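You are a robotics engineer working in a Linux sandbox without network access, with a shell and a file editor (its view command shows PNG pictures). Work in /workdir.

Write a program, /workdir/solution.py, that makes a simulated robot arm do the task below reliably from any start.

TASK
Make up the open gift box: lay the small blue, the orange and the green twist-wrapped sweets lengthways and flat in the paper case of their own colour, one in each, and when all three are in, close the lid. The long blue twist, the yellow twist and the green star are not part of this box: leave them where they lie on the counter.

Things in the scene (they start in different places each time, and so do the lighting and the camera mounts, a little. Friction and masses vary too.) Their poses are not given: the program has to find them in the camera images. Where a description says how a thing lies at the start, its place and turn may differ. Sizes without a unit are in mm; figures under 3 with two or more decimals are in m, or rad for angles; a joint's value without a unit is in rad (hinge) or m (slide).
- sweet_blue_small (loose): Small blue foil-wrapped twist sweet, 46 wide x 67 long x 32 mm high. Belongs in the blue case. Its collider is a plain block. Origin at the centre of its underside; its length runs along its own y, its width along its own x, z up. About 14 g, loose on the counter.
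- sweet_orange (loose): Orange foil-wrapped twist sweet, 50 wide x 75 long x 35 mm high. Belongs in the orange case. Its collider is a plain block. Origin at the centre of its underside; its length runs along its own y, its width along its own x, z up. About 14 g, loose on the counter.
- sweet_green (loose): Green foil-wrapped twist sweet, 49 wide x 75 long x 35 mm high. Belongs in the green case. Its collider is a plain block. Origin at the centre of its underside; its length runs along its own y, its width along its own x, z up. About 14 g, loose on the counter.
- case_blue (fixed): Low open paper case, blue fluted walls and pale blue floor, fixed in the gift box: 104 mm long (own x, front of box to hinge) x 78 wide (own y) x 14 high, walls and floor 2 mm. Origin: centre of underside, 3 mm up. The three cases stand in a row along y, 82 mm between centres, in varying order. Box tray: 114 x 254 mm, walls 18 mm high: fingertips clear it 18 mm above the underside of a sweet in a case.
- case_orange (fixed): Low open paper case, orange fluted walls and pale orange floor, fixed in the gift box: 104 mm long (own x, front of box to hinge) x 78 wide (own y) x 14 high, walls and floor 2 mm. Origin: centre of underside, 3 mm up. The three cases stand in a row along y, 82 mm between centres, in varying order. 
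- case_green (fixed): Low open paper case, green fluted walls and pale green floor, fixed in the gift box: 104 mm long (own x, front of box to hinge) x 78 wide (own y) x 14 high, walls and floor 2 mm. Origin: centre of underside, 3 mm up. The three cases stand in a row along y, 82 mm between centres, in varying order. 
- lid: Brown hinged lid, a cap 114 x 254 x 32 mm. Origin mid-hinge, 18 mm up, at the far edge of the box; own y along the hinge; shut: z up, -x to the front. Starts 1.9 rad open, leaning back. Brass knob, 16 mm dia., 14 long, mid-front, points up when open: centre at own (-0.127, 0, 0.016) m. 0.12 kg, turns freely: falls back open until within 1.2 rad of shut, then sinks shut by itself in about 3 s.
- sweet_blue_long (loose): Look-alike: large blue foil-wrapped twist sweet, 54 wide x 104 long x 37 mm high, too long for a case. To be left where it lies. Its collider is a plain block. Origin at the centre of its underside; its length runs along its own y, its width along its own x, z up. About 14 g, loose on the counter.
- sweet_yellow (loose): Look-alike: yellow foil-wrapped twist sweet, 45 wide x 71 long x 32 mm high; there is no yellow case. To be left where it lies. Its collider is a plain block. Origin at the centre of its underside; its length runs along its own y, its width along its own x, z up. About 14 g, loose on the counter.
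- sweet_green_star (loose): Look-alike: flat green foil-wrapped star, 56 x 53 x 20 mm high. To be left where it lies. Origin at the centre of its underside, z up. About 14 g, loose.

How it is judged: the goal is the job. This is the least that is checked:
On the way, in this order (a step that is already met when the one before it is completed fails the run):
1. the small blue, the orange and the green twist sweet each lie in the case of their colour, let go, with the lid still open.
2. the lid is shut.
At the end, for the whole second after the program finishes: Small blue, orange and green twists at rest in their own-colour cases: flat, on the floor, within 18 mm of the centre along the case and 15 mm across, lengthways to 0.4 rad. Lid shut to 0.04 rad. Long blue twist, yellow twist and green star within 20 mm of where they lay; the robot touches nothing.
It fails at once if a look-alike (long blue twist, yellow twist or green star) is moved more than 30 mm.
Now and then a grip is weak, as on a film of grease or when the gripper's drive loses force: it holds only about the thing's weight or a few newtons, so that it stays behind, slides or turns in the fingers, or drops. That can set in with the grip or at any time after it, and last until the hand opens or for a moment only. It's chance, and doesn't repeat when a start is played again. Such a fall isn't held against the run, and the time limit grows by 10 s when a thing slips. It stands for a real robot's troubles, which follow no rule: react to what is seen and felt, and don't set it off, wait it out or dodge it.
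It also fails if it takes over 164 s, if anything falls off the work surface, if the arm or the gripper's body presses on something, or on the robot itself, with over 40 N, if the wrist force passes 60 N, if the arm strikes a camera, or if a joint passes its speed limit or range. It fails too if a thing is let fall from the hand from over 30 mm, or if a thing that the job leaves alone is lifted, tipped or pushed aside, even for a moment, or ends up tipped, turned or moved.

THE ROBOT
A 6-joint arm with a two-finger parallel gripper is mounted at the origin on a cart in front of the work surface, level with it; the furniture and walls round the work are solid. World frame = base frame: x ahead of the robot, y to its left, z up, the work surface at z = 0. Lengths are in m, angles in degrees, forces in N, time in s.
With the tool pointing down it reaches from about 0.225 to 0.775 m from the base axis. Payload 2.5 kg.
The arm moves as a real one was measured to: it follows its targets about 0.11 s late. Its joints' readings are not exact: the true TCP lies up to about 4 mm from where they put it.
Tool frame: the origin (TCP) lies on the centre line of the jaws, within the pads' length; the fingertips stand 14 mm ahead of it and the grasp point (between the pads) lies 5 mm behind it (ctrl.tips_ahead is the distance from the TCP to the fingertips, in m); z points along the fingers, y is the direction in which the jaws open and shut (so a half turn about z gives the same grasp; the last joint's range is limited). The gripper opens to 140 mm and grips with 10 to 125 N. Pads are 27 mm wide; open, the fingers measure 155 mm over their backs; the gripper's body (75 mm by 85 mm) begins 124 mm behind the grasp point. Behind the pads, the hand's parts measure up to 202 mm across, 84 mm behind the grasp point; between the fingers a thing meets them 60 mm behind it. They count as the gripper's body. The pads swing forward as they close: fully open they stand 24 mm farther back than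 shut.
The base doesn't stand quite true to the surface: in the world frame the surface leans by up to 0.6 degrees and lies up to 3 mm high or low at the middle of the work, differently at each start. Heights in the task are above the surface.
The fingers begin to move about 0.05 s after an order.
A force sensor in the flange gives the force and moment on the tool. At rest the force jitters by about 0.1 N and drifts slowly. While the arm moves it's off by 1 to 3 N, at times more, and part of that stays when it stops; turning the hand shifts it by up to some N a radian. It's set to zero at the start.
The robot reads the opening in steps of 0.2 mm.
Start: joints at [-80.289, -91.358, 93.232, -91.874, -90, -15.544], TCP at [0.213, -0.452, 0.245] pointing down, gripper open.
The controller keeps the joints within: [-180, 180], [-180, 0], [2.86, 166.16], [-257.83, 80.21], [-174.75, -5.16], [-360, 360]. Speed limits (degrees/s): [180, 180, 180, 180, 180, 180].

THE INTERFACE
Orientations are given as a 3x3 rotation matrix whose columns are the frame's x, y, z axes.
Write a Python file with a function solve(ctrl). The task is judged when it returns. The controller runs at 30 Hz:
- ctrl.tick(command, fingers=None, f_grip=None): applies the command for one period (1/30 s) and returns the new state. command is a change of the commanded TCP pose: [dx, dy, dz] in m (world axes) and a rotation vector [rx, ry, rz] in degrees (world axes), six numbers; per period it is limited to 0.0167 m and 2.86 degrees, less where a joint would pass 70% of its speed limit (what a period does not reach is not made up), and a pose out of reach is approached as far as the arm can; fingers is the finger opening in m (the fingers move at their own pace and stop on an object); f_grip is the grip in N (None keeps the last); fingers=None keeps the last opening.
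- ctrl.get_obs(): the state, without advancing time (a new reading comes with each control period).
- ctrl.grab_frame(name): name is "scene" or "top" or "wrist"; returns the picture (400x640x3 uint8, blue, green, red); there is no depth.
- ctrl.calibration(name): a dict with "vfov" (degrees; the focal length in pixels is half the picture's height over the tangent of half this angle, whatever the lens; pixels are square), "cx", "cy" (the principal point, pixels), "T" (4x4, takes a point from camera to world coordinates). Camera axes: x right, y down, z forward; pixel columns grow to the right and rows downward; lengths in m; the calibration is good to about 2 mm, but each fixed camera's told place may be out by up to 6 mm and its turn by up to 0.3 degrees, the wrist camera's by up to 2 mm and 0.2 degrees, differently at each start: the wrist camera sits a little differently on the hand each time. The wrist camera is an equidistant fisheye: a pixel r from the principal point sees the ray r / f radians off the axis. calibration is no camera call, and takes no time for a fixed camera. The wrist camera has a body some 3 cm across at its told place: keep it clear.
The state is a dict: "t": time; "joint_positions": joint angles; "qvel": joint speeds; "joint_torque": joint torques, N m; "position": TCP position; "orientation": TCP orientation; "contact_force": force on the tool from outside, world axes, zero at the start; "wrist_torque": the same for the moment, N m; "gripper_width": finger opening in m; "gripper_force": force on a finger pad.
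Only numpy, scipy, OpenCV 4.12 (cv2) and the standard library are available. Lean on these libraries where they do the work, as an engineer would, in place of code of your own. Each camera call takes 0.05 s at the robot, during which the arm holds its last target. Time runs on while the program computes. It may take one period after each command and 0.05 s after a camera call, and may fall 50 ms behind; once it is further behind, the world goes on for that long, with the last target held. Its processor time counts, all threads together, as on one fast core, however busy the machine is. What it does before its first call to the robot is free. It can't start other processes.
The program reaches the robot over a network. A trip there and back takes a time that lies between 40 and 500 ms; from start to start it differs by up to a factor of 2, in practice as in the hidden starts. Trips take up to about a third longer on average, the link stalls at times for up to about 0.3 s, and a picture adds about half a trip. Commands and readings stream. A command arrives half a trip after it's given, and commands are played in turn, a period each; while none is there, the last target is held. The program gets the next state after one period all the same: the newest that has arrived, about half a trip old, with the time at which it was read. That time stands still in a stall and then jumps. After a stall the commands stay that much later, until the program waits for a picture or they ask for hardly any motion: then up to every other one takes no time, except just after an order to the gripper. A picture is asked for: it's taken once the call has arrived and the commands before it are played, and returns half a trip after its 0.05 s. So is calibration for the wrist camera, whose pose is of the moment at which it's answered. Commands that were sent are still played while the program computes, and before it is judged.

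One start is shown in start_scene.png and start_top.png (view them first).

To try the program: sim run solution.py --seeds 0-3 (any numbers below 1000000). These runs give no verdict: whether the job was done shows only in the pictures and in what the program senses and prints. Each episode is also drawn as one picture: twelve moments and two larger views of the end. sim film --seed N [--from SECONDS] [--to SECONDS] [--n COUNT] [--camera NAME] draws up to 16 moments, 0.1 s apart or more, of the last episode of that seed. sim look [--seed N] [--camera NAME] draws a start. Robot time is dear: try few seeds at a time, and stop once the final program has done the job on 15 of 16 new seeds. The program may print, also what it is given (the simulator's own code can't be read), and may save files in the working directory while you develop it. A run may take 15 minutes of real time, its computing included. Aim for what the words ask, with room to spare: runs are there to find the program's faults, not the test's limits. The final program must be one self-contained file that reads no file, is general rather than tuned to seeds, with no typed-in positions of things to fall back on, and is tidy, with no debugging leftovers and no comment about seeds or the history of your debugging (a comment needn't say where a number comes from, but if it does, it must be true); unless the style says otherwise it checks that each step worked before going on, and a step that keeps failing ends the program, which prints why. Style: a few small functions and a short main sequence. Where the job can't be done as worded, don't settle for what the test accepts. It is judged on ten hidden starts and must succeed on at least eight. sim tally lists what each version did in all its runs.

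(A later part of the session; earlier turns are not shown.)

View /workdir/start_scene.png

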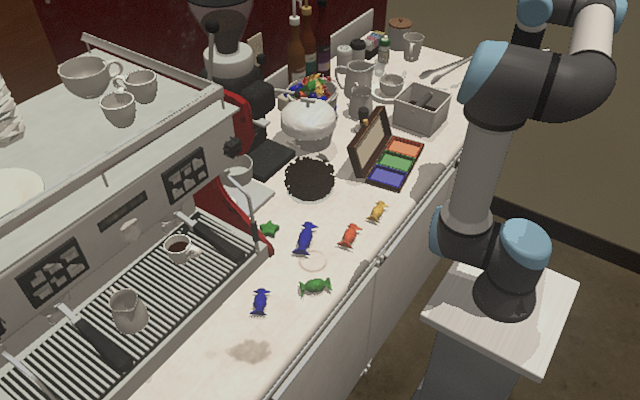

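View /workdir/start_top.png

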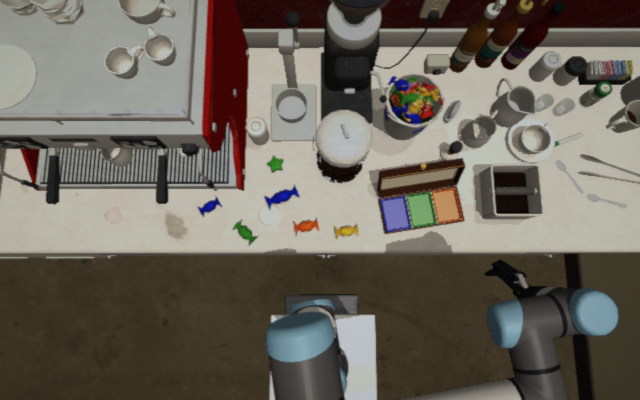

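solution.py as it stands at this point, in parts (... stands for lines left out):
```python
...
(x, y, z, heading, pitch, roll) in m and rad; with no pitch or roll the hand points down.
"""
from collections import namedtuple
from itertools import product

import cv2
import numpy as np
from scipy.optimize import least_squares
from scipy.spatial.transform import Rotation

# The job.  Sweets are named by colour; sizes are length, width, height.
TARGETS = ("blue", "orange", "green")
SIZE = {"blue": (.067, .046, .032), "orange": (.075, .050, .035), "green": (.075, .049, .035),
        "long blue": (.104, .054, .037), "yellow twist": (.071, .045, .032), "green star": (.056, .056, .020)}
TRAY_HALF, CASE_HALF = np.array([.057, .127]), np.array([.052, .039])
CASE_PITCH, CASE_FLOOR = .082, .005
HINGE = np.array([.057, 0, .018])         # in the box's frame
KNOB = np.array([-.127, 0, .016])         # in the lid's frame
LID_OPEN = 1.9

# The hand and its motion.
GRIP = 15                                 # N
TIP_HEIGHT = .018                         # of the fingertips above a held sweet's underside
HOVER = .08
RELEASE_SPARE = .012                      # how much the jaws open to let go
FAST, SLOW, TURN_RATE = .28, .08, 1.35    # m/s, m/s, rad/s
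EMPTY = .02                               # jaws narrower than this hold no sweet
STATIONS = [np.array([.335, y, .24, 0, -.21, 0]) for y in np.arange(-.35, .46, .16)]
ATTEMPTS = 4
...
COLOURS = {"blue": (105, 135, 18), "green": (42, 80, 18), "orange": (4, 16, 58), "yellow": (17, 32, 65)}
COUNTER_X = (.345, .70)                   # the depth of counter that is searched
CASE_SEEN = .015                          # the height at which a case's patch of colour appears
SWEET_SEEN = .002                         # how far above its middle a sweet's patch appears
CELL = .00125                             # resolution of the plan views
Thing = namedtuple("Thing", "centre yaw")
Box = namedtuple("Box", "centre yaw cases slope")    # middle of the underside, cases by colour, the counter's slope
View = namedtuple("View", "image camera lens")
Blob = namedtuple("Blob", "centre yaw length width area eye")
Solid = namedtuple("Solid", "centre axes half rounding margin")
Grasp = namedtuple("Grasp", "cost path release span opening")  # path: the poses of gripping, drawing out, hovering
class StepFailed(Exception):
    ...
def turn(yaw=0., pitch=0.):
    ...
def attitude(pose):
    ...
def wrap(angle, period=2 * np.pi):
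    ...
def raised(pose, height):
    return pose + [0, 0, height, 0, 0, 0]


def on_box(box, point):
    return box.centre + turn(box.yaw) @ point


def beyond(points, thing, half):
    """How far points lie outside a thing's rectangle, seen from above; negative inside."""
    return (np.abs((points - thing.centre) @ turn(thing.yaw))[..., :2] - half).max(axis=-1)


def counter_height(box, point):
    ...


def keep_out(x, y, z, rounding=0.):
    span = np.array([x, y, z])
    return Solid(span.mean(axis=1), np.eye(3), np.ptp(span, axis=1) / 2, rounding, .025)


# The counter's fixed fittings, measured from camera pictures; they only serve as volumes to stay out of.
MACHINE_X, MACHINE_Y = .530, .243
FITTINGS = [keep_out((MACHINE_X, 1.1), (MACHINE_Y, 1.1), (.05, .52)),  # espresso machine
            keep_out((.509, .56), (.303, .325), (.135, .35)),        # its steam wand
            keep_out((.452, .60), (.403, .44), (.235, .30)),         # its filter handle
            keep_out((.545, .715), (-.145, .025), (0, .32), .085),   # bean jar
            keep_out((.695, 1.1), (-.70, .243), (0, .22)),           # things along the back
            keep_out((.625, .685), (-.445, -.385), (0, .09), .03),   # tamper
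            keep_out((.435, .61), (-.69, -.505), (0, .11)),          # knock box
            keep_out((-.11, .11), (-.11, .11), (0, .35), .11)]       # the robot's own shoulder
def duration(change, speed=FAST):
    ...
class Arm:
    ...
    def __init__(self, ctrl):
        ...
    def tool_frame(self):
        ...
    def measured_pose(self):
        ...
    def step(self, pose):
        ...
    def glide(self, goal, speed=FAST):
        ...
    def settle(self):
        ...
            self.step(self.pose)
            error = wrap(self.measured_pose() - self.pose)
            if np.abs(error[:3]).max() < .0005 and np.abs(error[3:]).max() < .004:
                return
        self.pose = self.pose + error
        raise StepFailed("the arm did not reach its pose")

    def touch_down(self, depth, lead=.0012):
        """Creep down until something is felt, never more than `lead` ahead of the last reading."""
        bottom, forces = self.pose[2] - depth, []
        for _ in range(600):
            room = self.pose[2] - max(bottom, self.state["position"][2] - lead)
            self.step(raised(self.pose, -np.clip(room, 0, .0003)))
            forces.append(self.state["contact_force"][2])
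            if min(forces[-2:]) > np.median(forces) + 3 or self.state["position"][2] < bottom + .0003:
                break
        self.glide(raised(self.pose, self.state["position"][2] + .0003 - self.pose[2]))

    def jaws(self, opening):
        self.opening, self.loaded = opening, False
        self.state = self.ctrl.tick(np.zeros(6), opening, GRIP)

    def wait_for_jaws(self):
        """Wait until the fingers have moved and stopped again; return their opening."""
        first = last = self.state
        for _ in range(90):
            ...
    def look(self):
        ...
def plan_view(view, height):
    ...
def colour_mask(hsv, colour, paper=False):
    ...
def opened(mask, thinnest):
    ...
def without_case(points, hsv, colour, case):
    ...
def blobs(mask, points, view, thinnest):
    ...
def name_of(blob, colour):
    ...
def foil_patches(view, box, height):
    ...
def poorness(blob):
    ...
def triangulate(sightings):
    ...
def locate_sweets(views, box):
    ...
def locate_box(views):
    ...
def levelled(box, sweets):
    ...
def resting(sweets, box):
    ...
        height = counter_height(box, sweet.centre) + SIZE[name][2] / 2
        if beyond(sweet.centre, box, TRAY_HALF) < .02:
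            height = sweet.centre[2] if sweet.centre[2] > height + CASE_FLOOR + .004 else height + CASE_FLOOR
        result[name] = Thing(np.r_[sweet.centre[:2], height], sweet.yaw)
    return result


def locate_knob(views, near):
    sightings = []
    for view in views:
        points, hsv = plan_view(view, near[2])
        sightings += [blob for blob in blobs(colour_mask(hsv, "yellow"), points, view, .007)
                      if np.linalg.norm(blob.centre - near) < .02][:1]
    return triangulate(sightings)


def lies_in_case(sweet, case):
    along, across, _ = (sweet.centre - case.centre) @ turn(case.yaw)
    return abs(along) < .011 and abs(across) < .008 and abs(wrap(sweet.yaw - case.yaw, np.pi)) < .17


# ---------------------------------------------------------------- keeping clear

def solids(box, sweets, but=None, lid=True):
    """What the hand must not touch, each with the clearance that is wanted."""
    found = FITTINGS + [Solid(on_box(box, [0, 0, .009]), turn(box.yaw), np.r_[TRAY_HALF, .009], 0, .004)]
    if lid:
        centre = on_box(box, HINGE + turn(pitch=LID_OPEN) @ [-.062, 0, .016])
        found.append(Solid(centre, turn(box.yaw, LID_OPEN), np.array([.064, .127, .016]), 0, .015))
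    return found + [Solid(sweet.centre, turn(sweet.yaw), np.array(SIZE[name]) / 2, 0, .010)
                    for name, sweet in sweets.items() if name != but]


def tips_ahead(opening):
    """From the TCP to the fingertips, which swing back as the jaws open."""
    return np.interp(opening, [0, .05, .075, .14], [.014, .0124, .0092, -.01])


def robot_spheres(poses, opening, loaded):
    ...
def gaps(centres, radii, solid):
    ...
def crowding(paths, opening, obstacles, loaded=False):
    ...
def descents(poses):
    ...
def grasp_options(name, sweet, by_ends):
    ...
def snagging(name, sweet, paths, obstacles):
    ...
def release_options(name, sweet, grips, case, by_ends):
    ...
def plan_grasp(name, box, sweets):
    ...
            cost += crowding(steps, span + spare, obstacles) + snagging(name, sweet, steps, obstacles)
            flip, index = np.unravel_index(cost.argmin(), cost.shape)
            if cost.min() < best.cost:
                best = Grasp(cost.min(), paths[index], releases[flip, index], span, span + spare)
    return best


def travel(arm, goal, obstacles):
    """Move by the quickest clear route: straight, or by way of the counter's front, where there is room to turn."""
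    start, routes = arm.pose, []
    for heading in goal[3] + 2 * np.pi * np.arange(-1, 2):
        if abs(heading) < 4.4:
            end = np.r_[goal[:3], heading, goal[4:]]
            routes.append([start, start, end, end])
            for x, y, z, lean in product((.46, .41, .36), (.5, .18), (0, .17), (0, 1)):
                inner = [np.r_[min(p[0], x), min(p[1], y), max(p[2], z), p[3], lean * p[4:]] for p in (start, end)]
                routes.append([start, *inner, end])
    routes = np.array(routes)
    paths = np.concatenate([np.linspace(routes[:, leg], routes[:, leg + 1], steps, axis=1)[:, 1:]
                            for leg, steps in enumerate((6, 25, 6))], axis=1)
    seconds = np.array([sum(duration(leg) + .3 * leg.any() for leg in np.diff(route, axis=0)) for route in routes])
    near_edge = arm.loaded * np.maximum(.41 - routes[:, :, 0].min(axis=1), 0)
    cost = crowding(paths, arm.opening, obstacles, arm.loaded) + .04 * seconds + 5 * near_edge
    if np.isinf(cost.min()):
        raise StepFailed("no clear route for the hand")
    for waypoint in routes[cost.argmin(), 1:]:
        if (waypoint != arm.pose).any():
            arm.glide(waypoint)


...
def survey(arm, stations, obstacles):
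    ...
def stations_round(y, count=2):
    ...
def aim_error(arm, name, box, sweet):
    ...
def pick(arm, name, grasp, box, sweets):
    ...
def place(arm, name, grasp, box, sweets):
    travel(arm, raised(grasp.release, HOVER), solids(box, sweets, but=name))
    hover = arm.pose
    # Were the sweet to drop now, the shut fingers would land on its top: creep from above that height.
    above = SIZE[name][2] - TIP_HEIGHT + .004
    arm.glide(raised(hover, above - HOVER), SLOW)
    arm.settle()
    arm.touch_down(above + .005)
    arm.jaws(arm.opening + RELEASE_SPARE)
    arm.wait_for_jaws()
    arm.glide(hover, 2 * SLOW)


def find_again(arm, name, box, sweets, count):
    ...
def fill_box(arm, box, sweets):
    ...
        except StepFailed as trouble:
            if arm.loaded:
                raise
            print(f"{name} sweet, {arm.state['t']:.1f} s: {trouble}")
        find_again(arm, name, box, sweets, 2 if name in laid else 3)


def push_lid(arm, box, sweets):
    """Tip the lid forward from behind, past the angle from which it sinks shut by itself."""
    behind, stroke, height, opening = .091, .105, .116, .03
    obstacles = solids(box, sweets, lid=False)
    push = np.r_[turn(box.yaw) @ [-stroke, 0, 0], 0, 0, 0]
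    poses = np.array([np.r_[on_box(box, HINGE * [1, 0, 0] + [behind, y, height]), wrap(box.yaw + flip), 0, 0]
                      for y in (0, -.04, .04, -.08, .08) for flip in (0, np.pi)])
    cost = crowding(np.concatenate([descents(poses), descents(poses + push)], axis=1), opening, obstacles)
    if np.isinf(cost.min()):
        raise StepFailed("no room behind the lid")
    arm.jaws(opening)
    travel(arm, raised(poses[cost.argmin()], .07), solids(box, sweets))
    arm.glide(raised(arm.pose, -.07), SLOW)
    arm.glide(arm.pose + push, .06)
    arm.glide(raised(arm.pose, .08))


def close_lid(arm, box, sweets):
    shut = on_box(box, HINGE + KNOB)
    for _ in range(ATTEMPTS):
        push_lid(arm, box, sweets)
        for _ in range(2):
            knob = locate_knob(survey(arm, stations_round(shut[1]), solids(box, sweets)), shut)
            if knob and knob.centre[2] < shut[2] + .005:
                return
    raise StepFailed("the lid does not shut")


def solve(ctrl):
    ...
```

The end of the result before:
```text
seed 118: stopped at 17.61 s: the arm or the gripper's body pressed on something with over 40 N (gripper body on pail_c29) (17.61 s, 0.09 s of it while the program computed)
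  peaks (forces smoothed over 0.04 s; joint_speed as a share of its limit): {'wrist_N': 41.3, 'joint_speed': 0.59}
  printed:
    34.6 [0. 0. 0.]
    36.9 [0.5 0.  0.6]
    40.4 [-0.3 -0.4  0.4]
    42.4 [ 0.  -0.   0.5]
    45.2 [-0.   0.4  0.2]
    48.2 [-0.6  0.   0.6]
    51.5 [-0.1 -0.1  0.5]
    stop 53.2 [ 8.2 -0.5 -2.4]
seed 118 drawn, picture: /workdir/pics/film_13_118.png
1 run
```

```bash
cd /workdir; sed -i 's/for y,pitch,h in ((-.04,0,.116),(-.07,.3,.116)):/for y,pitch,h in ((-.10,-.15,.11),(0,0,.10)):/; s/        travel(arm,raised(p,.07)/        print("cost",crowding(descents([p]),.03,FITTINGS));travel(arm,raised(p,.07)/; s/s>.068/s>.064/;s/\[.057+.091,y,h\]/[.057+.095,y,h]/' lidtest.py; sim run lidtest.py --seeds 118
```

```text
seed 118: stopped at 16.27 s: the force at the wrist passed 60 N (16.27 s, 0.06 s of it while the program computed)
  peaks (forces smoothed over 0.04 s; joint_speed as a share of its limit): {'wrist_N': 61.47, 'joint_speed': 0.3}
  printed:
    cost [0.]
    34.5 [0. 0. 0.]
    36.8 [ 0.2  0.2 -0.2]
    40.1 [-0.3  0.2 -0.7]
    42.7 [-0.4  0.3 -0.2]
    44.9 [ 0.   0.3 -0.6]
    48.1 [-0.7  0.1 -0. ]
    51.0 [-0.3  0.2 -0.9]
    54.4 [-0.1  0.3 -0.5]
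    stop 55.3 [ 7.7 -1.2 -3.5]
    cost [0.3]
seed 118 drawn, picture: /workdir/pics/film_14_118.png
1 run
```

```bash
cd /workdir; python3 - <<'E'
import pickle,numpy as np,solution as S
L=pickle.load(open('d/lay.pkl','rb'));R=[]
for s,(c,yaw,o,sw) in L.items():
    b=S.Box(c,yaw,{},0)
    d=[np.linalg.norm(S.on_box(b,S.HINGE+S.turn(pitch=t)@[-.114,.127,z])[:2]-[.63,-.06]) for t,z in((1.9,.032),(1.9,0),(1.48,0))]
    R.append((np.round(np.array(d)*1e3).tolist(),s,round(np.degrees(yaw))))
for r in sorted(R)[:16]:print(r)
E
sim film --seed 118 --from 13.5 --to 16.3 --n 6 --camera wrist
```

```text
([37.0, 64.0, 109.0], 105, 0)
([41.0, 71.0, 118.0], 76, 7)
([42.0, 69.0, 115.0], 63, 0)
([46.0, 76.0, 123.0], 41, 11)
([47.0, 69.0, 112.0], 95, -3)
([50.0, 71.0, 113.0], 66, 4)
([51.0, 55.0, 86.0], 98, -8)
([53.0, 62.0, 95.0], 7, -10)
([53.0, 70.0, 109.0], 109, -6)
([53.0, 75.0, 117.0], 87, -1)
([54.0, 59.0, 89.0], 55, -9)
([54.0, 71.0, 109.0], 59, -5)
([54.0, 73.0, 113.0], 96, -1)
([55.0, 55.0, 83.0], 118, -10)
([56.0, 75.0, 115.0], 91, -7)
([57.0, 64.0, 95.0], 5, -8)
picture: /workdir/pics/part_1_118.png
```

View /workdir/pics/part_1_118.png

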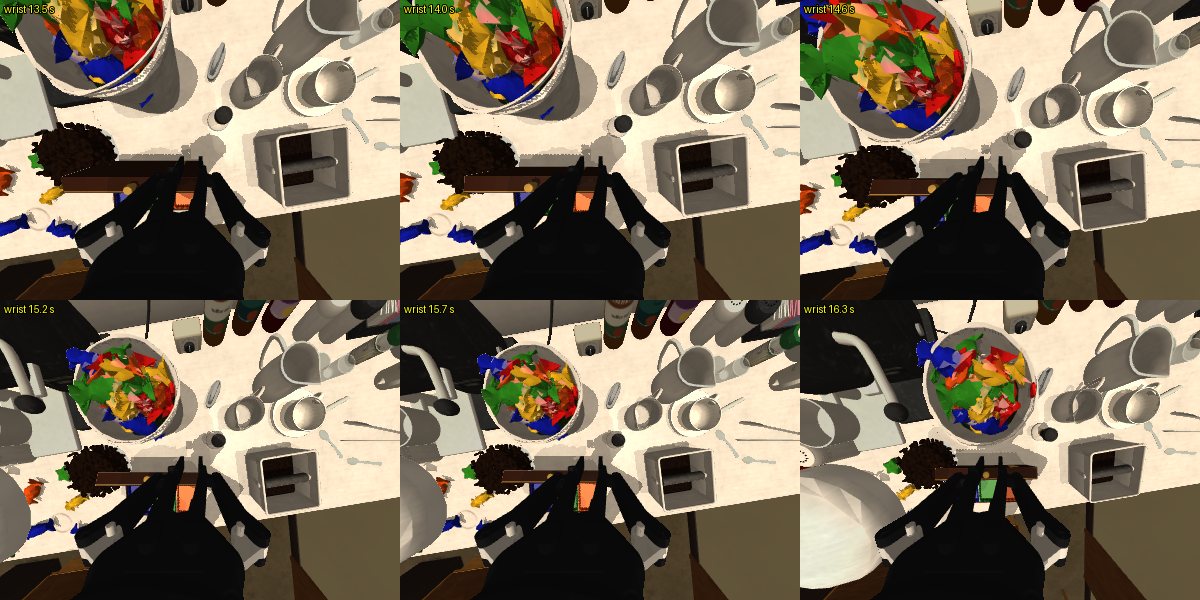

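```bash
cd /workdir; python3 - <<'E'
s=open('solution.py').read()
def rep(a,b):
    global s
    assert s.count(a)==1,(a,s.count(a)); s=s.replace(a,b)
def between(a,b,new):
    global s
    i=s.index(a);j=s.index(b,i);s=s[:i]+new+s[j:]
between("    def touch_down","    def jaws",'''    def creep(self, shift, lead, force):
        """Move by `shift` or until `force` resists; return whether it did.

        Contacts are stiff and readings come late, so the command is never more than `lead` ahead of them."""
        start, length = self.pose, np.linalg.norm(shift)
        way, sent, felt = np.r_[shift / length, 0, 0, 0], 0, []
        for _ in range(750):
            reached = (self.state["position"] - start[:3]) @ way[:3]
            felt.append(-self.state["contact_force"] @ way[:3])
            if reached > length - .0003:
                return False
            if min(felt[-2:]) > np.median(felt) + force:
                break
            sent += np.clip(min(length, reached + lead) - sent, 0, lead / 4)
            self.step(start + sent * way)
        self.glide(start + (reached - .0003) * way)
        return True

''')
rep("arm.touch_down(above + .005)","arm.creep(np.array([0, 0, -above - .005]), lead=.0012, force=3)")
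between("def push_lid","def close_lid",'''def push_lid(arm, box, sweets):
    """Tip the lid forward from behind, past the angle from which it sinks shut by itself."""
    behind, stroke, height, opening = .088, .098, .116, .03
    push = turn(box.yaw) @ [-stroke, 0, 0]
    poses = np.array([np.r_[on_box(box, [HINGE[0] + behind, y, height]), wrap(box.yaw + flip), 0, 0]
                      for y in (0, -.04, .04, -.08, .08) for flip in (0, np.pi)])
    paths = np.concatenate([descents(poses), descents(poses + np.r_[push, 0, 0, 0])], axis=1)
    cost = crowding(paths, opening, FITTINGS)
    if np.isinf(cost.min()):
        raise StepFailed("no room behind the lid")
    arm.jaws(opening)
    travel(arm, raised(poses[cost.argmin()], HOVER), solids(box, sweets))
    hover = arm.pose
    arm.glide(raised(hover, -HOVER), SLOW)
    arm.settle()
    blocked = arm.creep(push, lead=.0025, force=20)
    if blocked:
        arm.glide(raised(hover, -HOVER), SLOW)
    arm.glide(raised(arm.pose, HOVER))
    if blocked:
        raise StepFailed("something blocks the lid")


''')
rep("def solids(box, sweets, but=None, lid=True):","def solids(box, sweets, but=None):")
between("    found = FITTINGS + [Solid(on_box","def tips_ahead",'''    tray = Solid(on_box(box, [0, 0, .009]), turn(box.yaw), np.r_[TRAY_HALF, .009], 0, .004)
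    lid = Solid(on_box(box, HINGE + turn(pitch=LID_OPEN) @ [-.062, 0, .016]), turn(box.yaw, LID_OPEN),
                np.array([.064, .127, .016]), 0, .015)
    return FITTINGS + [tray, lid] + [Solid(sweet.centre, turn(sweet.yaw), np.array(SIZE[name]) / 2, 0, .010)
                                     for name, sweet in sweets.items() if name != but]


''')
open('solution.py','w').write(s)
d=open('mkdev.sh').read()
d=d.replace("Arm.touch_down","Arm.creep")
i=d.index("def td(");j=d.index("Arm.look=look")
d=d[:i]+'''def td(s,d,lead,force):
    p=s.pose;t=s.state['t'];n=len(REC['log']);r=_td(s,d,lead,force);f=np.array(REC['log'][n:])[:,6:9]
    print('  creep',r,'left %.1f mm, peak %.1f N, %.1f s'%(np.linalg.norm((s.pose-p)[:3]-d)*1e3,np.linalg.norm(f-f[0],axis=1).max(),s.state['t']-t));return r
'''+d[j:]
open('mkdev.sh','w').write(d)
E
sh mkdev.sh; cat dev.py > lidtest.py; cat >> lidtest.py <<'E'
def solve(ctrl):
    arm=Arm(ctrl);arm.jaws(.03);box=locate_box(survey(arm,STATIONS[:3],FITTINGS));print(box.centre*1e3,np.degrees(box.yaw))
    try: close_lid(arm,box,{});print('shut')
    except StepFailed as e: print(e)
E
for s in 118 105 98 7 55; do sim run lidtest.py --seeds $s; done
```

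```text
seed 118: stopped at 8.27 s: the arm or the gripper's body pressed on something with over 40 N (gripper body on pail_c29) (8.27 s)
  peaks (forces smoothed over 0.04 s; joint_speed as a share of its limit): {'wrist_N': 44.06, 'joint_speed': 0.3}
  printed:
    [ 495.2 -216.2   -4.9] -9.879076633522882
seed 118 drawn, picture: /workdir/pics/film_15_118.png
1 run
seed 105: ran (25.65 s, 0.05 s of it while the program computed)
  peaks (forces smoothed over 0.04 s; joint_speed as a share of its limit): {'wrist_N': 3.14, 'joint_speed': 0.3}
  printed:
    [ 481.  -213.3    0.9] -0.055037808781687375
      creep False left 0.0 mm, peak 3.4 N, 11.6 s
    knob [ 2.5 -0.7  1.8]
    shut
seed 105 drawn, picture: /workdir/pics/film_16_105.png
1 run
seed 98: stopped at 8.01 s: the arm or the gripper's body pressed on something with over 40 N (gripper body on pail_c29) (8.01 s, 0.07 s of it while the program computed)
  peaks (forces smoothed over 0.04 s; joint_speed as a share of its limit): {'wrist_N': 43.14, 'joint_speed': 0.3}
  printed:
    [ 496.5 -222.1   -2. ] -7.235580823511343
seed 98 drawn, picture: /workdir/pics/film_17_98.png
1 run
seed 7: ran (27.21 s, 0.05 s of it while the program computed)
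  peaks (forces smoothed over 0.04 s; joint_speed as a share of its limit): {'wrist_N': 2.43, 'joint_speed': 0.3}
  printed:
    [ 479.1 -219.2   -2.5] -9.551707800214524
      creep False left 0.0 mm, peak 2.8 N, 13.0 s
    knob [ 2.3 -0.9  0.9]
    shut
seed 7 drawn, picture: /workdir/pics/film_18_7.png
1 run
seed 55: stopped at 7.92 s: the arm or the gripper's body pressed on something with over 40 N (gripper body on pail_c29) (7.92 s, 0.05 s of it while the program computed)
  peaks (forces smoothed over 0.04 s; joint_speed as a share of its limit): {'wrist_N': 44.32, 'joint_speed': 0.3}
  printed:
    [ 490.8 -221.5   -0.2] -9.281507753751166
seed 55 drawn, picture: /workdir/pics/film_19_55.png
1 run
```

```bash
cd /workdir; sim film --seed 55 --from 6.8 --to 7.92 --n 4 --camera scene
```

View /workdir/pics/film_19_55.png

```text
picture: /workdir/pics/part_2_55.png
```

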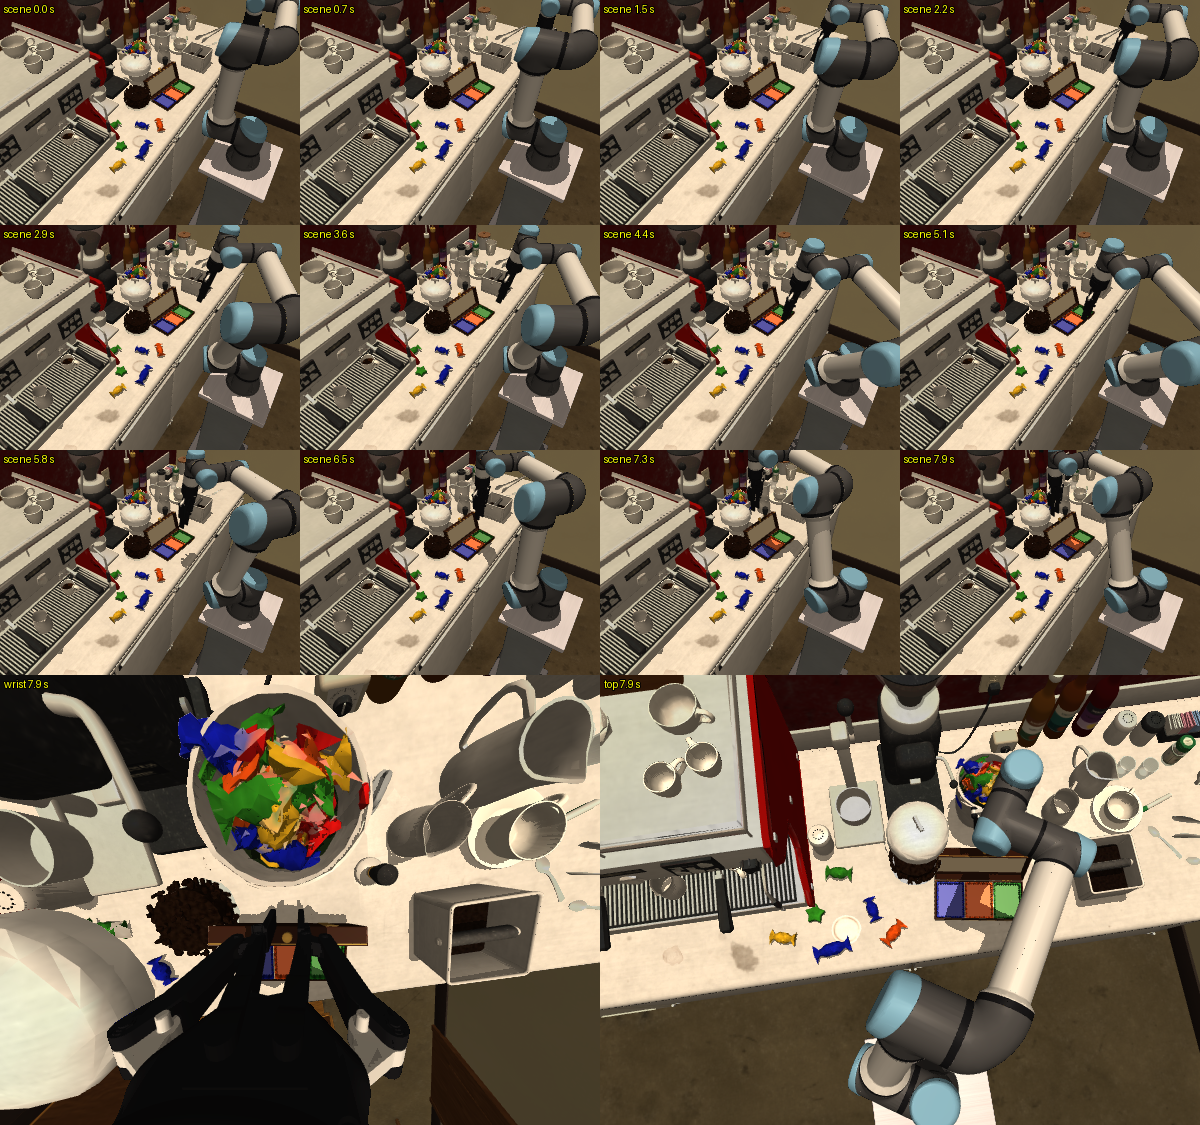

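```bash
cd /workdir; cat solution.py > lidtest.py; cat >> lidtest.py <<'E'
import pickle
def solve(ctrl):
    np.set_printoptions(precision=3,suppress=True)
    arm=Arm(ctrl);arm.jaws(.03);V=[]
    for p in ([.45,-.4,.3,0,-.4,0],[.47,-.25,.3,0,-.4,0],[.45,-.1,.3,0,-.4,0],[.55,-.27,.3,0,0,0],[.634,-.33,.3,-.16,0,0],[.634,-.245,.24,-.16,0,0]):
        arm.glide(np.array(p));V.append(tuple(arm.look()))
    pickle.dump(V,open('d/pail.pkl','wb'))
    arm.glide(raised(arm.pose,-.04));arm.settle();s0=arm.state
    for i in range(500):
        f=arm.state['contact_force']-s0['contact_force']
        if np.linalg.norm(f)>7 or arm.pose[2]<.13: break
        arm.step(raised(arm.pose,-np.clip(arm.pose[2]-arm.state['position'][2]+.0015,0,.0004)))
    for i in range(12): arm.step(arm.pose)
    print(arm.state['position'],arm.state['contact_force']-s0['contact_force'],arm.state['wrist_torque']-s0['wrist_torque'],arm.state['gripper_force'])
    V.append(tuple(arm.look()));pickle.dump(V,open('d/pail.pkl','wb'));cv2.imwrite('d/sc.png',ctrl.grab_frame('scene'))
E
sim run lidtest.py --seeds 55; python3 - <<'E'
import pickle,cv2,numpy as np,solution as S,off
V=[S.View(*v) for v in pickle.load(open('d/pail.pkl','rb'))]
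ims=[off.draw(v,S.FITTINGS[3:4]) for v in V]+[cv2.resize(cv2.imread('d/sc.png')[0:200,200:520],(640,400),interpolation=cv2.INTER_CUBIC)]*2
cv2.imwrite('m.png',np.vstack([np.hstack(ims[i:i+3]) for i in(0,3,6)]))
E
```

View /workdir/m.png

```text
seed 55: ran (19.22 s)
  peaks (forces smoothed over 0.04 s; joint_speed as a share of its limit): {'wrist_N': 12.18, 'joint_speed': 0.37}
  printed:
    [ 0.634 -0.245  0.161] [-3.966  1.778 11.195] [0.63  0.653 0.071] 0.0
seed 55 drawn, picture: /workdir/pics/film_20_55.png
1 run
```

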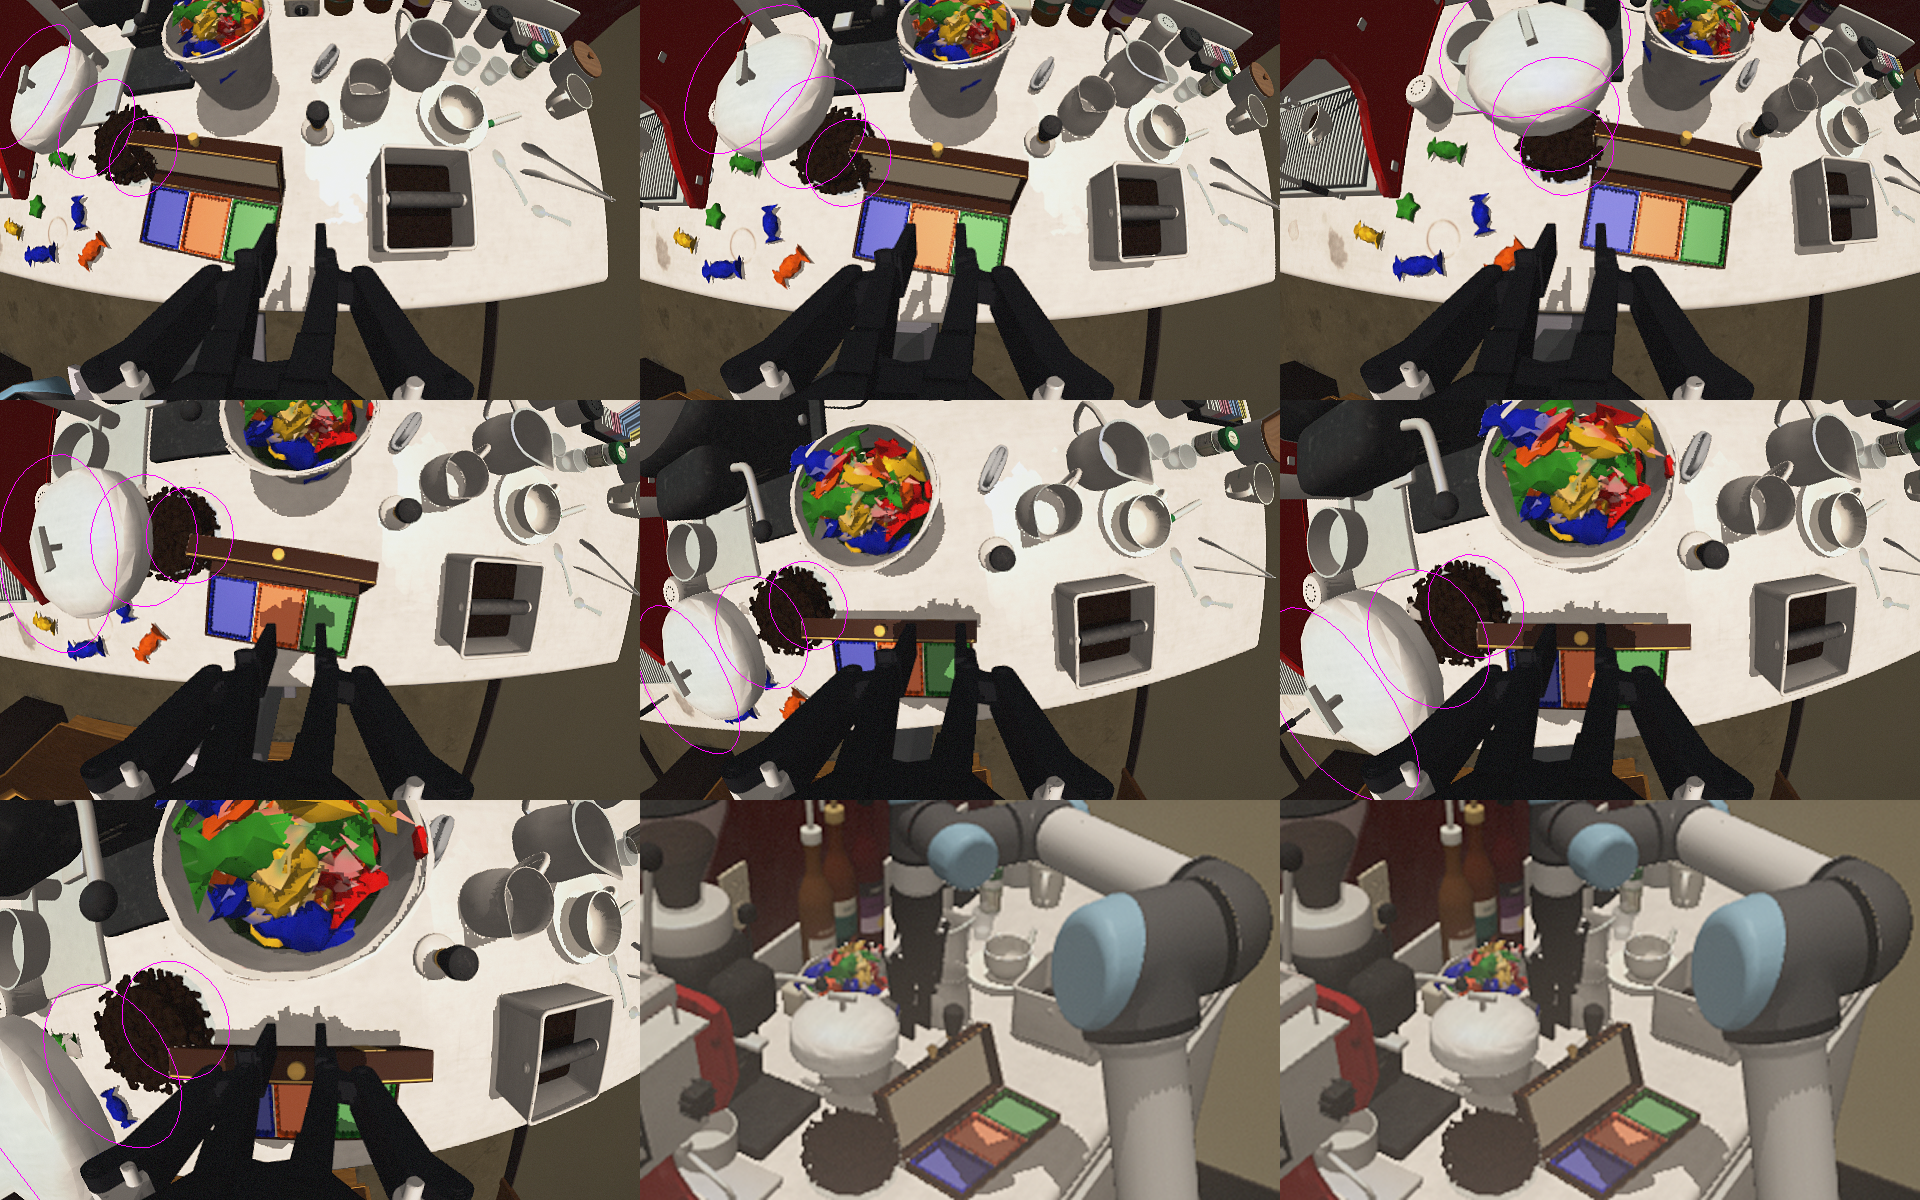

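```bash
cd /workdir; python3 - <<'E'
s=open('solution.py').read()
def rep(a,b):
    global s
    assert s.count(a)==1,(a,s.count(a)); s=s.replace(a,b)
def between(a,b,new):
    global s
    i=s.index(a);j=s.index(b,i);s=s[:i]+new+s[j:]
between("# The counter's fixed fittings","# ------",'''# Volumes to stay out of: the fixed fittings, measured from pictures and (the pail's reach) by touch.
MACHINE_X, MACHINE_Y = .530, .243
FITTINGS = [keep_out((MACHINE_X, 1.1), (MACHINE_Y, 1.1), (.05, .52)),   # espresso machine
            keep_out((.509, .56), (.303, .325), (.135, .35)),           # its steam wand
            keep_out((.452, .60), (.403, .44), (.235, .30)),            # its filter handle
            keep_out((.545, .715), (-.145, .025), (0, .32), .085),      # bean jar
            keep_out((.695, 1.1), (-.15, .243), (0, .22)),              # things along the back
            keep_out((.645, .895), (-.375, -.125), (0, .235), .125),    # pail of sweets
            keep_out((.625, .685), (-.445, -.385), (0, .09), .03),      # tamper
            keep_out((.435, .61), (-.69, -.505), (0, .11)),             # knock box
            keep_out((-.11, .11), (-.11, .11), (0, .35), .11)]          # the robot's own shoulder


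''')
rep(".088, .098, .116, .03",".088, .098, .116, .002")
rep("for y in (0, -.04, .04, -.08, .08) for flip","for y in np.linspace(-.11, .11, 8) for flip")
open('solution.py','w').write(s)
E
cat > mc2.py <<'E'
import pickle,numpy as np,solution as S
np.set_printoptions(precision=0,suppress=True,linewidth=200)
L=pickle.load(open('d/lay.pkl','rb'));R=[]
class A:
    loaded=False;opening=.07
    def glide(s,p,v=0): s.pose=p
    def jaws(s,w): s.opening=w
    def settle(s): s.at=s.pose
    def creep(s,d,lead,force): s.pose=s.pose+np.r_[d,0,0,0]
for s,(c,yaw,o,sw) in L.items():
    if s in(16,106,56): continue
    b=S.Box(c,yaw,{},0);a=A();a.pose=S.STATIONS[0]
    try:S.push_lid(a,b,{});S.travel(a,S.STATIONS[0],S.solids(b,{}))
    except S.StepFailed as e: print(s,e,c*1e3,np.degrees(yaw));continue
    ce,ra=S.robot_spheres(S.descents([a.at])[0],.002,False);g=np.array([S.gaps(ce[None],ra,o)[0]*1e3 for o in S.FITTINGS[3:8]])
    R.append((g[[0,2]].min(),s,a.at[:2]*1e3,round(np.degrees(a.at[3])),g))
for r in sorted(R,key=lambda r:r[0])[:14]: print(*r[1:])
print(np.percentile([r[4] for r in R],[0,10,25,50],axis=0))
E
python3 mc2.py
```

```text
1 no room behind the lid [ 470. -215.    0.] 14.950737142282387
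9 no room behind the lid [ 484. -270.    0.] 9.614562932160386
14 no room behind the lid [ 483. -262.    0.] 12.217162103960446
37 no room behind the lid [ 478. -237.    0.] 6.875004095357755
41 no room behind the lid [ 490. -227.    0.] 11.041191420060978
42 no room behind the lid [ 482. -256.    0.] 6.566985678160702
45 no room behind the lid [ 473. -249.    0.] 10.796771851152165
50 no room behind the lid [ 482. -223.    0.] 16.020869477729224
66 no room behind the lid [ 489. -238.    0.] 3.868930085026433
74 no room behind the lid [ 487. -250.    0.] 5.512149634753385
76 no room behind the lid [ 483. -212.    0.] 7.164703736477751
84 no room behind the lid [ 480. -217.    0.] 12.953178637197242
97 no room behind the lid [ 474. -254.    0.] 16.070144383488078
101 no room behind the lid [ 491. -263.    0.] 2.959821467015338
110 no room behind the lid [ 491. -246.    0.] 0.30783648793546464
115 no room behind the lid [ 477. -242.    0.] 10.892016487180694
78 [ 615. -236.] 11 [ 25.  74.   0. 145. 230.]
70 [ 606. -207.] 16 [  0.  69.   3. 171. 256.]
105 [ 622. -319.] 0 [106. 120.   1.  61. 159.]
69 [ 632. -340.] 8 [127. 137.   2.  41. 145.]
107 [ 636. -349.] 8 [135. 144.   2.  33. 140.]
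93 [ 633. -365.] -2 [151. 156.   3.  19. 128.]
8 [ 612. -231.] 10 [ 20.  75.   4. 151. 234.]
96 [ 623. -345.] -1 [131. 142.   5.  37. 140.]
98 [ 618. -349.] -8 [135. 146.   6.  35. 137.]
61 [ 619. -317.] 7 [104. 123.   7.  65. 161.]
63 [ 615. -320.] 0 [106. 124.   7.  63. 158.]
116 [ 601. -224.] 15 [ 19.  82.   9. 159. 240.]
87 [ 617. -340.] -1 [126. 141.  10.  44. 143.]
108 [ 621. -362.] -5 [148. 157.  11.  24. 128.]
[[  0.  69.   0.  12.  26.]
 [105. 128.   7.  12.  55.]
 [135. 150.  18.  21.  88.]
 [159. 174.  30.  35. 123.]]
```

```bash
cd /workdir; python3 - <<'E'
s=open('solution.py').read()
def rep(a,b):
    global s
    assert s.count(a)==1,(a,s.count(a)); s=s.replace(a,b)
def between(a,b,new):
    global s
    i=s.index(a);j=s.index(b,i);s=s[:i]+new+s[j:]
rep("keep_out((.545, .715), (-.145, .025), (0, .32), .085),      #","keep_out((.55, .71), (-.137, .023), (0, .32), .08),         #")
rep("LID_OPEN = 1.9\n","LID_OPEN, LID_SINKS = 1.9, .95             # the second is well within where it shuts by itself\n")
between("    def glide","    def settle",'''    def follow(self, poses, speed=FAST):
        """Move through evenly spaced poses, easing in and out."""
        poses = np.array([self.pose, *poses])
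        line = make_interp_spline(np.linspace(0, 1, len(poses)), poses, k=1)
        seconds = sum(duration(leg, speed) for leg in np.diff(poses, axis=0))
        rate = np.convolve(np.ones(int(30 * seconds) + 1), np.hanning(11))
        for pose in line(np.cumsum(rate) / rate.sum()):
            self.step(pose)

    def glide(self, goal, speed=FAST):
        self.follow([goal], speed)

''')
rep("from scipy.optimize","from scipy.interpolate import make_interp_spline\nfrom scipy.optimize")
between("    def creep","    def jaws",'''    def touch_down(self, depth, lead=.0012):
        """Creep down by `depth` or until something is felt.

        Contacts are stiff and readings come late, so the command is never more than `lead` ahead of them."""
        bottom, felt = self.pose[2] - depth, []
        for _ in range(600):
            room = self.pose[2] - max(bottom, self.state["position"][2] - lead)
            self.step(raised(self.pose, -np.clip(room, 0, lead / 4)))
            felt.append(self.state["contact_force"][2])
            if min(felt[-2:]) > np.median(felt) + 3 or self.state["position"][2] < bottom + .0003:
                break
        self.glide(raised(self.pose, self.state["position"][2] + .0003 - self.pose[2]))

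''')
rep("arm.creep(np.array([0, 0, -above - .005]), lead=.0012, force=3)","arm.touch_down(above + .005)")
between("def locate_knob","def lies_in_case",'''def knob_sightings(views, near):
    sightings = []
    for view in views:
        points, hsv = plan_view(view, near[2])
        sightings += [blob for blob in blobs(colour_mask(hsv, "yellow"), points, view, .007)
                      if np.linalg.norm(blob.centre - near) < .014][:1]
    return sightings


''')
rep("def beyond(",'''def on_lid(box, angle, point):
    return on_box(box, HINGE + turn(pitch=angle) @ point)


def beyond(''')
rep('''Solid(on_box(box, HINGE + turn(pitch=LID_OPEN) @ [-.062, 0, .016]), turn(box.yaw, LID_OPEN),
                np.array([.064, .127, .016]), 0, .015)''','''Solid(on_lid(box, LID_OPEN, [-.067, 0, .016]), turn(box.yaw, LID_OPEN), np.array([.067, .127, .016]), 0, .015)''')
rep("def travel(",'''def plan_swing(box, opening):
    """The hand's arc with the lid's knob: it starts upright and leans forward, and aside if it has to."""
    arcs, rolls = [], np.array([0, -.08, .08, -.16, .16])
    for roll in rolls:
        arc = np.array([[*on_lid(box, angle, KNOB), box.yaw, .55 * (angle - LID_OPEN), roll]
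                        for angle in np.linspace(LID_OPEN, LID_SINKS, 12)])
        arc[:, :3] -= (tips_ahead(opening) - .004) * attitude(arc).as_matrix()[:, :, 2]
        arcs.append(arc)
    arcs = np.array(arcs)
    cost = crowding(np.concatenate([descents(arcs[:, 0]), arcs], axis=1), opening, FITTINGS) + 2 * np.abs(rolls)
    if np.isinf(cost.min()):
        raise StepFailed("no room for the hand at the lid")
    return arcs[cost.argmin()]


def travel(''')
between("def push_lid","def solve",'''def swing_lid(arm, box, sweets):
    """Take the knob and bring the lid forward to where it sinks shut; if it is blocked, the light grip slips."""
    opening, knob = .036, on_lid(box, LID_OPEN, KNOB)
    arc = plan_swing(box, opening)
    arm.jaws(opening)
    travel(arm, raised(arc[0], .05), solids(box, sweets))
    if not knob_sightings([arm.look()], knob):
        raise StepFailed("the lid is neither shut nor fully open")
    arm.glide(raised(arm.pose, -.044), SLOW)
    arm.settle()
    arm.touch_down(.006)
    arm.jaws(0)
    arm.wait_for_jaws()
    arm.follow(arm.pose + (arc[1:] - arc[0]), SLOW)
    arm.settle()
    arm.jaws(opening)
    arm.wait_for_jaws()
    arm.glide(arm.pose - np.r_[.05 * attitude(arm.pose).as_matrix()[:, 2], 0, 0, 0])


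def lid_is_shut(arm, box, sweets):
    shut = on_lid(box, 0, KNOB)
    knob = triangulate(knob_sightings(survey(arm, stations_round(shut[1]), solids(box, sweets)), shut))
    return knob is not None and knob.centre[2] < shut[2] + .006


def close_lid(arm, box, sweets):
    for _ in range(ATTEMPTS):
        swing_lid(arm, box, sweets)
        if any(lid_is_shut(arm, box, sweets) for _ in range(2)):      # at the first look it may still be sinking
            return
        print(f"lid, {arm.state['t']:.1f} s: not shut")
    raise StepFailed(f"the lid is not shut after {ATTEMPTS} tries")


''')
rep("if abs(heading) < 4.4:","if abs(heading) < 4.4:")
open('solution.py','w').write(s)
d=open('mkdev.sh').read()
d=d.replace("Arm.creep","Arm.touch_down").replace("_lk=locate_knob","_lk=knob_sightings")
i=d.index("def td(");j=d.index("Arm.look=look")
d=d[:i]+'''def td(s,d):
    z=s.pose[2];t=s.state['t'];n=len(REC['log']);_td(s,d);f=np.array(REC['log'][n:])[:,8]
    print('  touch %.1f mm above bottom, peak %.1f N, %.1f s'%((s.pose[2]-(z-d))*1e3,f.max()-f[0],s.state['t']-t))
_wj=Arm.wait_for_jaws
def wj(s):
    w0=s.state['gripper_width'];w=_wj(s)
    if w<.04: print('  jaws %.1f -> %.1f'%(w0*1e3,w*1e3))
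    return w
Arm.wait_for_jaws=wj
'''+d[j:]
i=d.index("def locate_knob");j=d.index("def solve(c)")
d=d[:i]+'''def knob_sightings(v,n):
    r=_lk(v,n);t=triangulate(r);print('knob',[((b.centre-n)[:2]*1e3,round(b.area*1e6)) for b in r],t and (t.centre-n)*1e3);return r
'''+d[j:]
open('mkdev.sh','w').write(d)
E
cat > mc2.py <<'E'
import pickle,numpy as np,solution as S
np.set_printoptions(precision=0,suppress=True,linewidth=200)
L=pickle.load(open('d/lay.pkl','rb'));R=[]
class A:
    loaded=False;opening=.036
    def glide(s,p,v=0): s.pose=p
for s,(c,yaw,o,sw) in L.items():
    if s in(16,106,56): continue
    b=S.Box(c,yaw,{},0);a=A();a.pose=S.STATIONS[0]
    try:
        arc=S.plan_swing(b,.036);S.travel(a,S.raised(arc[0],.05),S.solids(b,{}));a.pose=arc[-1]-np.r_[.05*S.attitude(arc[-1]).as_matrix()[:,2],0,0,0];S.travel(a,S.STATIONS[0],S.solids(b,{}))
    except S.StepFailed as e: print(s,e,c*1e3,np.degrees(yaw));continue
    ce,ra=S.robot_spheres(np.r_[S.descents([arc[0]])[0],arc],.036,False);g=np.array([S.gaps(ce[None],ra,o)[0]*1e3 for o in S.FITTINGS[3:9]])
    R.append((g.min(),s,arc[0,:2]*1e3,np.degrees(arc[0,3:]),g))
for r in sorted(R,key=lambda r:r[0])[:10]: print(*r[1:])
print(np.percentile([r[4] for r in R],[0,10,25,50],axis=0))
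E
python3 mc2.py; sh mkdev.sh; cat dev.py > lidtest.py; cat >> lidtest.py <<'E'
def solve(ctrl):
    arm=Arm(ctrl);arm.jaws(.03);box=locate_box(survey(arm,STATIONS[:3],FITTINGS));print(box.centre*1e3,np.degrees(box.yaw))
    try: close_lid(arm,box,{});print('shut')
    except StepFailed as e: print(e)
E
for s in 55 41; do sim run lidtest.py --seeds $s; done
```

```text
51 no room for the hand at the lid [ 517. -287.    0.] -9.565558310566578
52 no room for the hand at the lid [ 526. -277.    0.] -17.31902094048843
25 [ 618. -297.] [-5.  0.  0.] [ 91. 106.   2.  78. 184. 154.]
92 [ 622. -327.] [-6.  0.  9.] [138. 146.  10.  53. 151. 207.]
41 [ 602. -206.] [11.  0.  5.] [ 15.  80.  12. 165. 220. 159.]
50 [ 591. -194.] [16.  0.  9.] [ 16.  88.  14. 180. 211. 191.]
29 [ 620. -347.] [-8.  0.  5.] [149. 155.  14.  43. 134. 195.]
119 [ 602. -256.] [-13.   0.   0.] [ 51.  84.  14. 117. 223. 100.]
1 [ 580. -187.] [15.  0.  9.] [ 14.  97.  26. 188. 220. 173.]
84 [ 591. -193.] [13.  0.  9.] [ 15.  87.  17. 180. 218. 175.]
100 [ 611. -340.] [-15.   0.   5.] [138. 152.  16.  50. 140. 162.]
21 [ 610. -334.] [-15.   0.   5.] [133. 147.  16.  54. 145. 159.]
[[ 14.  77.   2.  43. 126.  48.]
 [ 22.  87.  17.  71. 149.  79.]
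 [ 35.  95.  22.  91. 168.  94.]
 [ 57. 107.  34. 126. 215. 119.]]
seed 55: ran (17.46 s, 0.06 s of it while the program computed)
  peaks (forces smoothed over 0.04 s; joint_speed as a share of its limit): {'wrist_N': 39.32, 'joint_speed': 0.3}
  printed:
    [ 490.8 -221.5   -0.2] -9.281507753751166
    knob [(array([0.6, 0.6]), 188)] None
      touch 0.5 mm above bottom, peak 1.0 N, 2.1 s
      jaws 35.9 -> 14.3
    the arm did not reach its pose
seed 55 drawn, picture: /workdir/pics/film_21_55.png
1 run
seed 41: ran (17.69 s, 0.06 s of it while the program computed)
  peaks (forces smoothed over 0.04 s; joint_speed as a share of its limit): {'wrist_N': 21.83, 'joint_speed': 0.3}
  printed:
    [ 496.6 -230.     2.9] 11.310180039356895
    knob [(array([-8.9,  1.1]), 158)] None
      touch 0.6 mm above bottom, peak 0.5 N, 2.0 s
      jaws 35.9 -> 15.1
    the arm did not reach its pose
seed 41 drawn, picture: /workdir/pics/film_22_41.png
1 run
```

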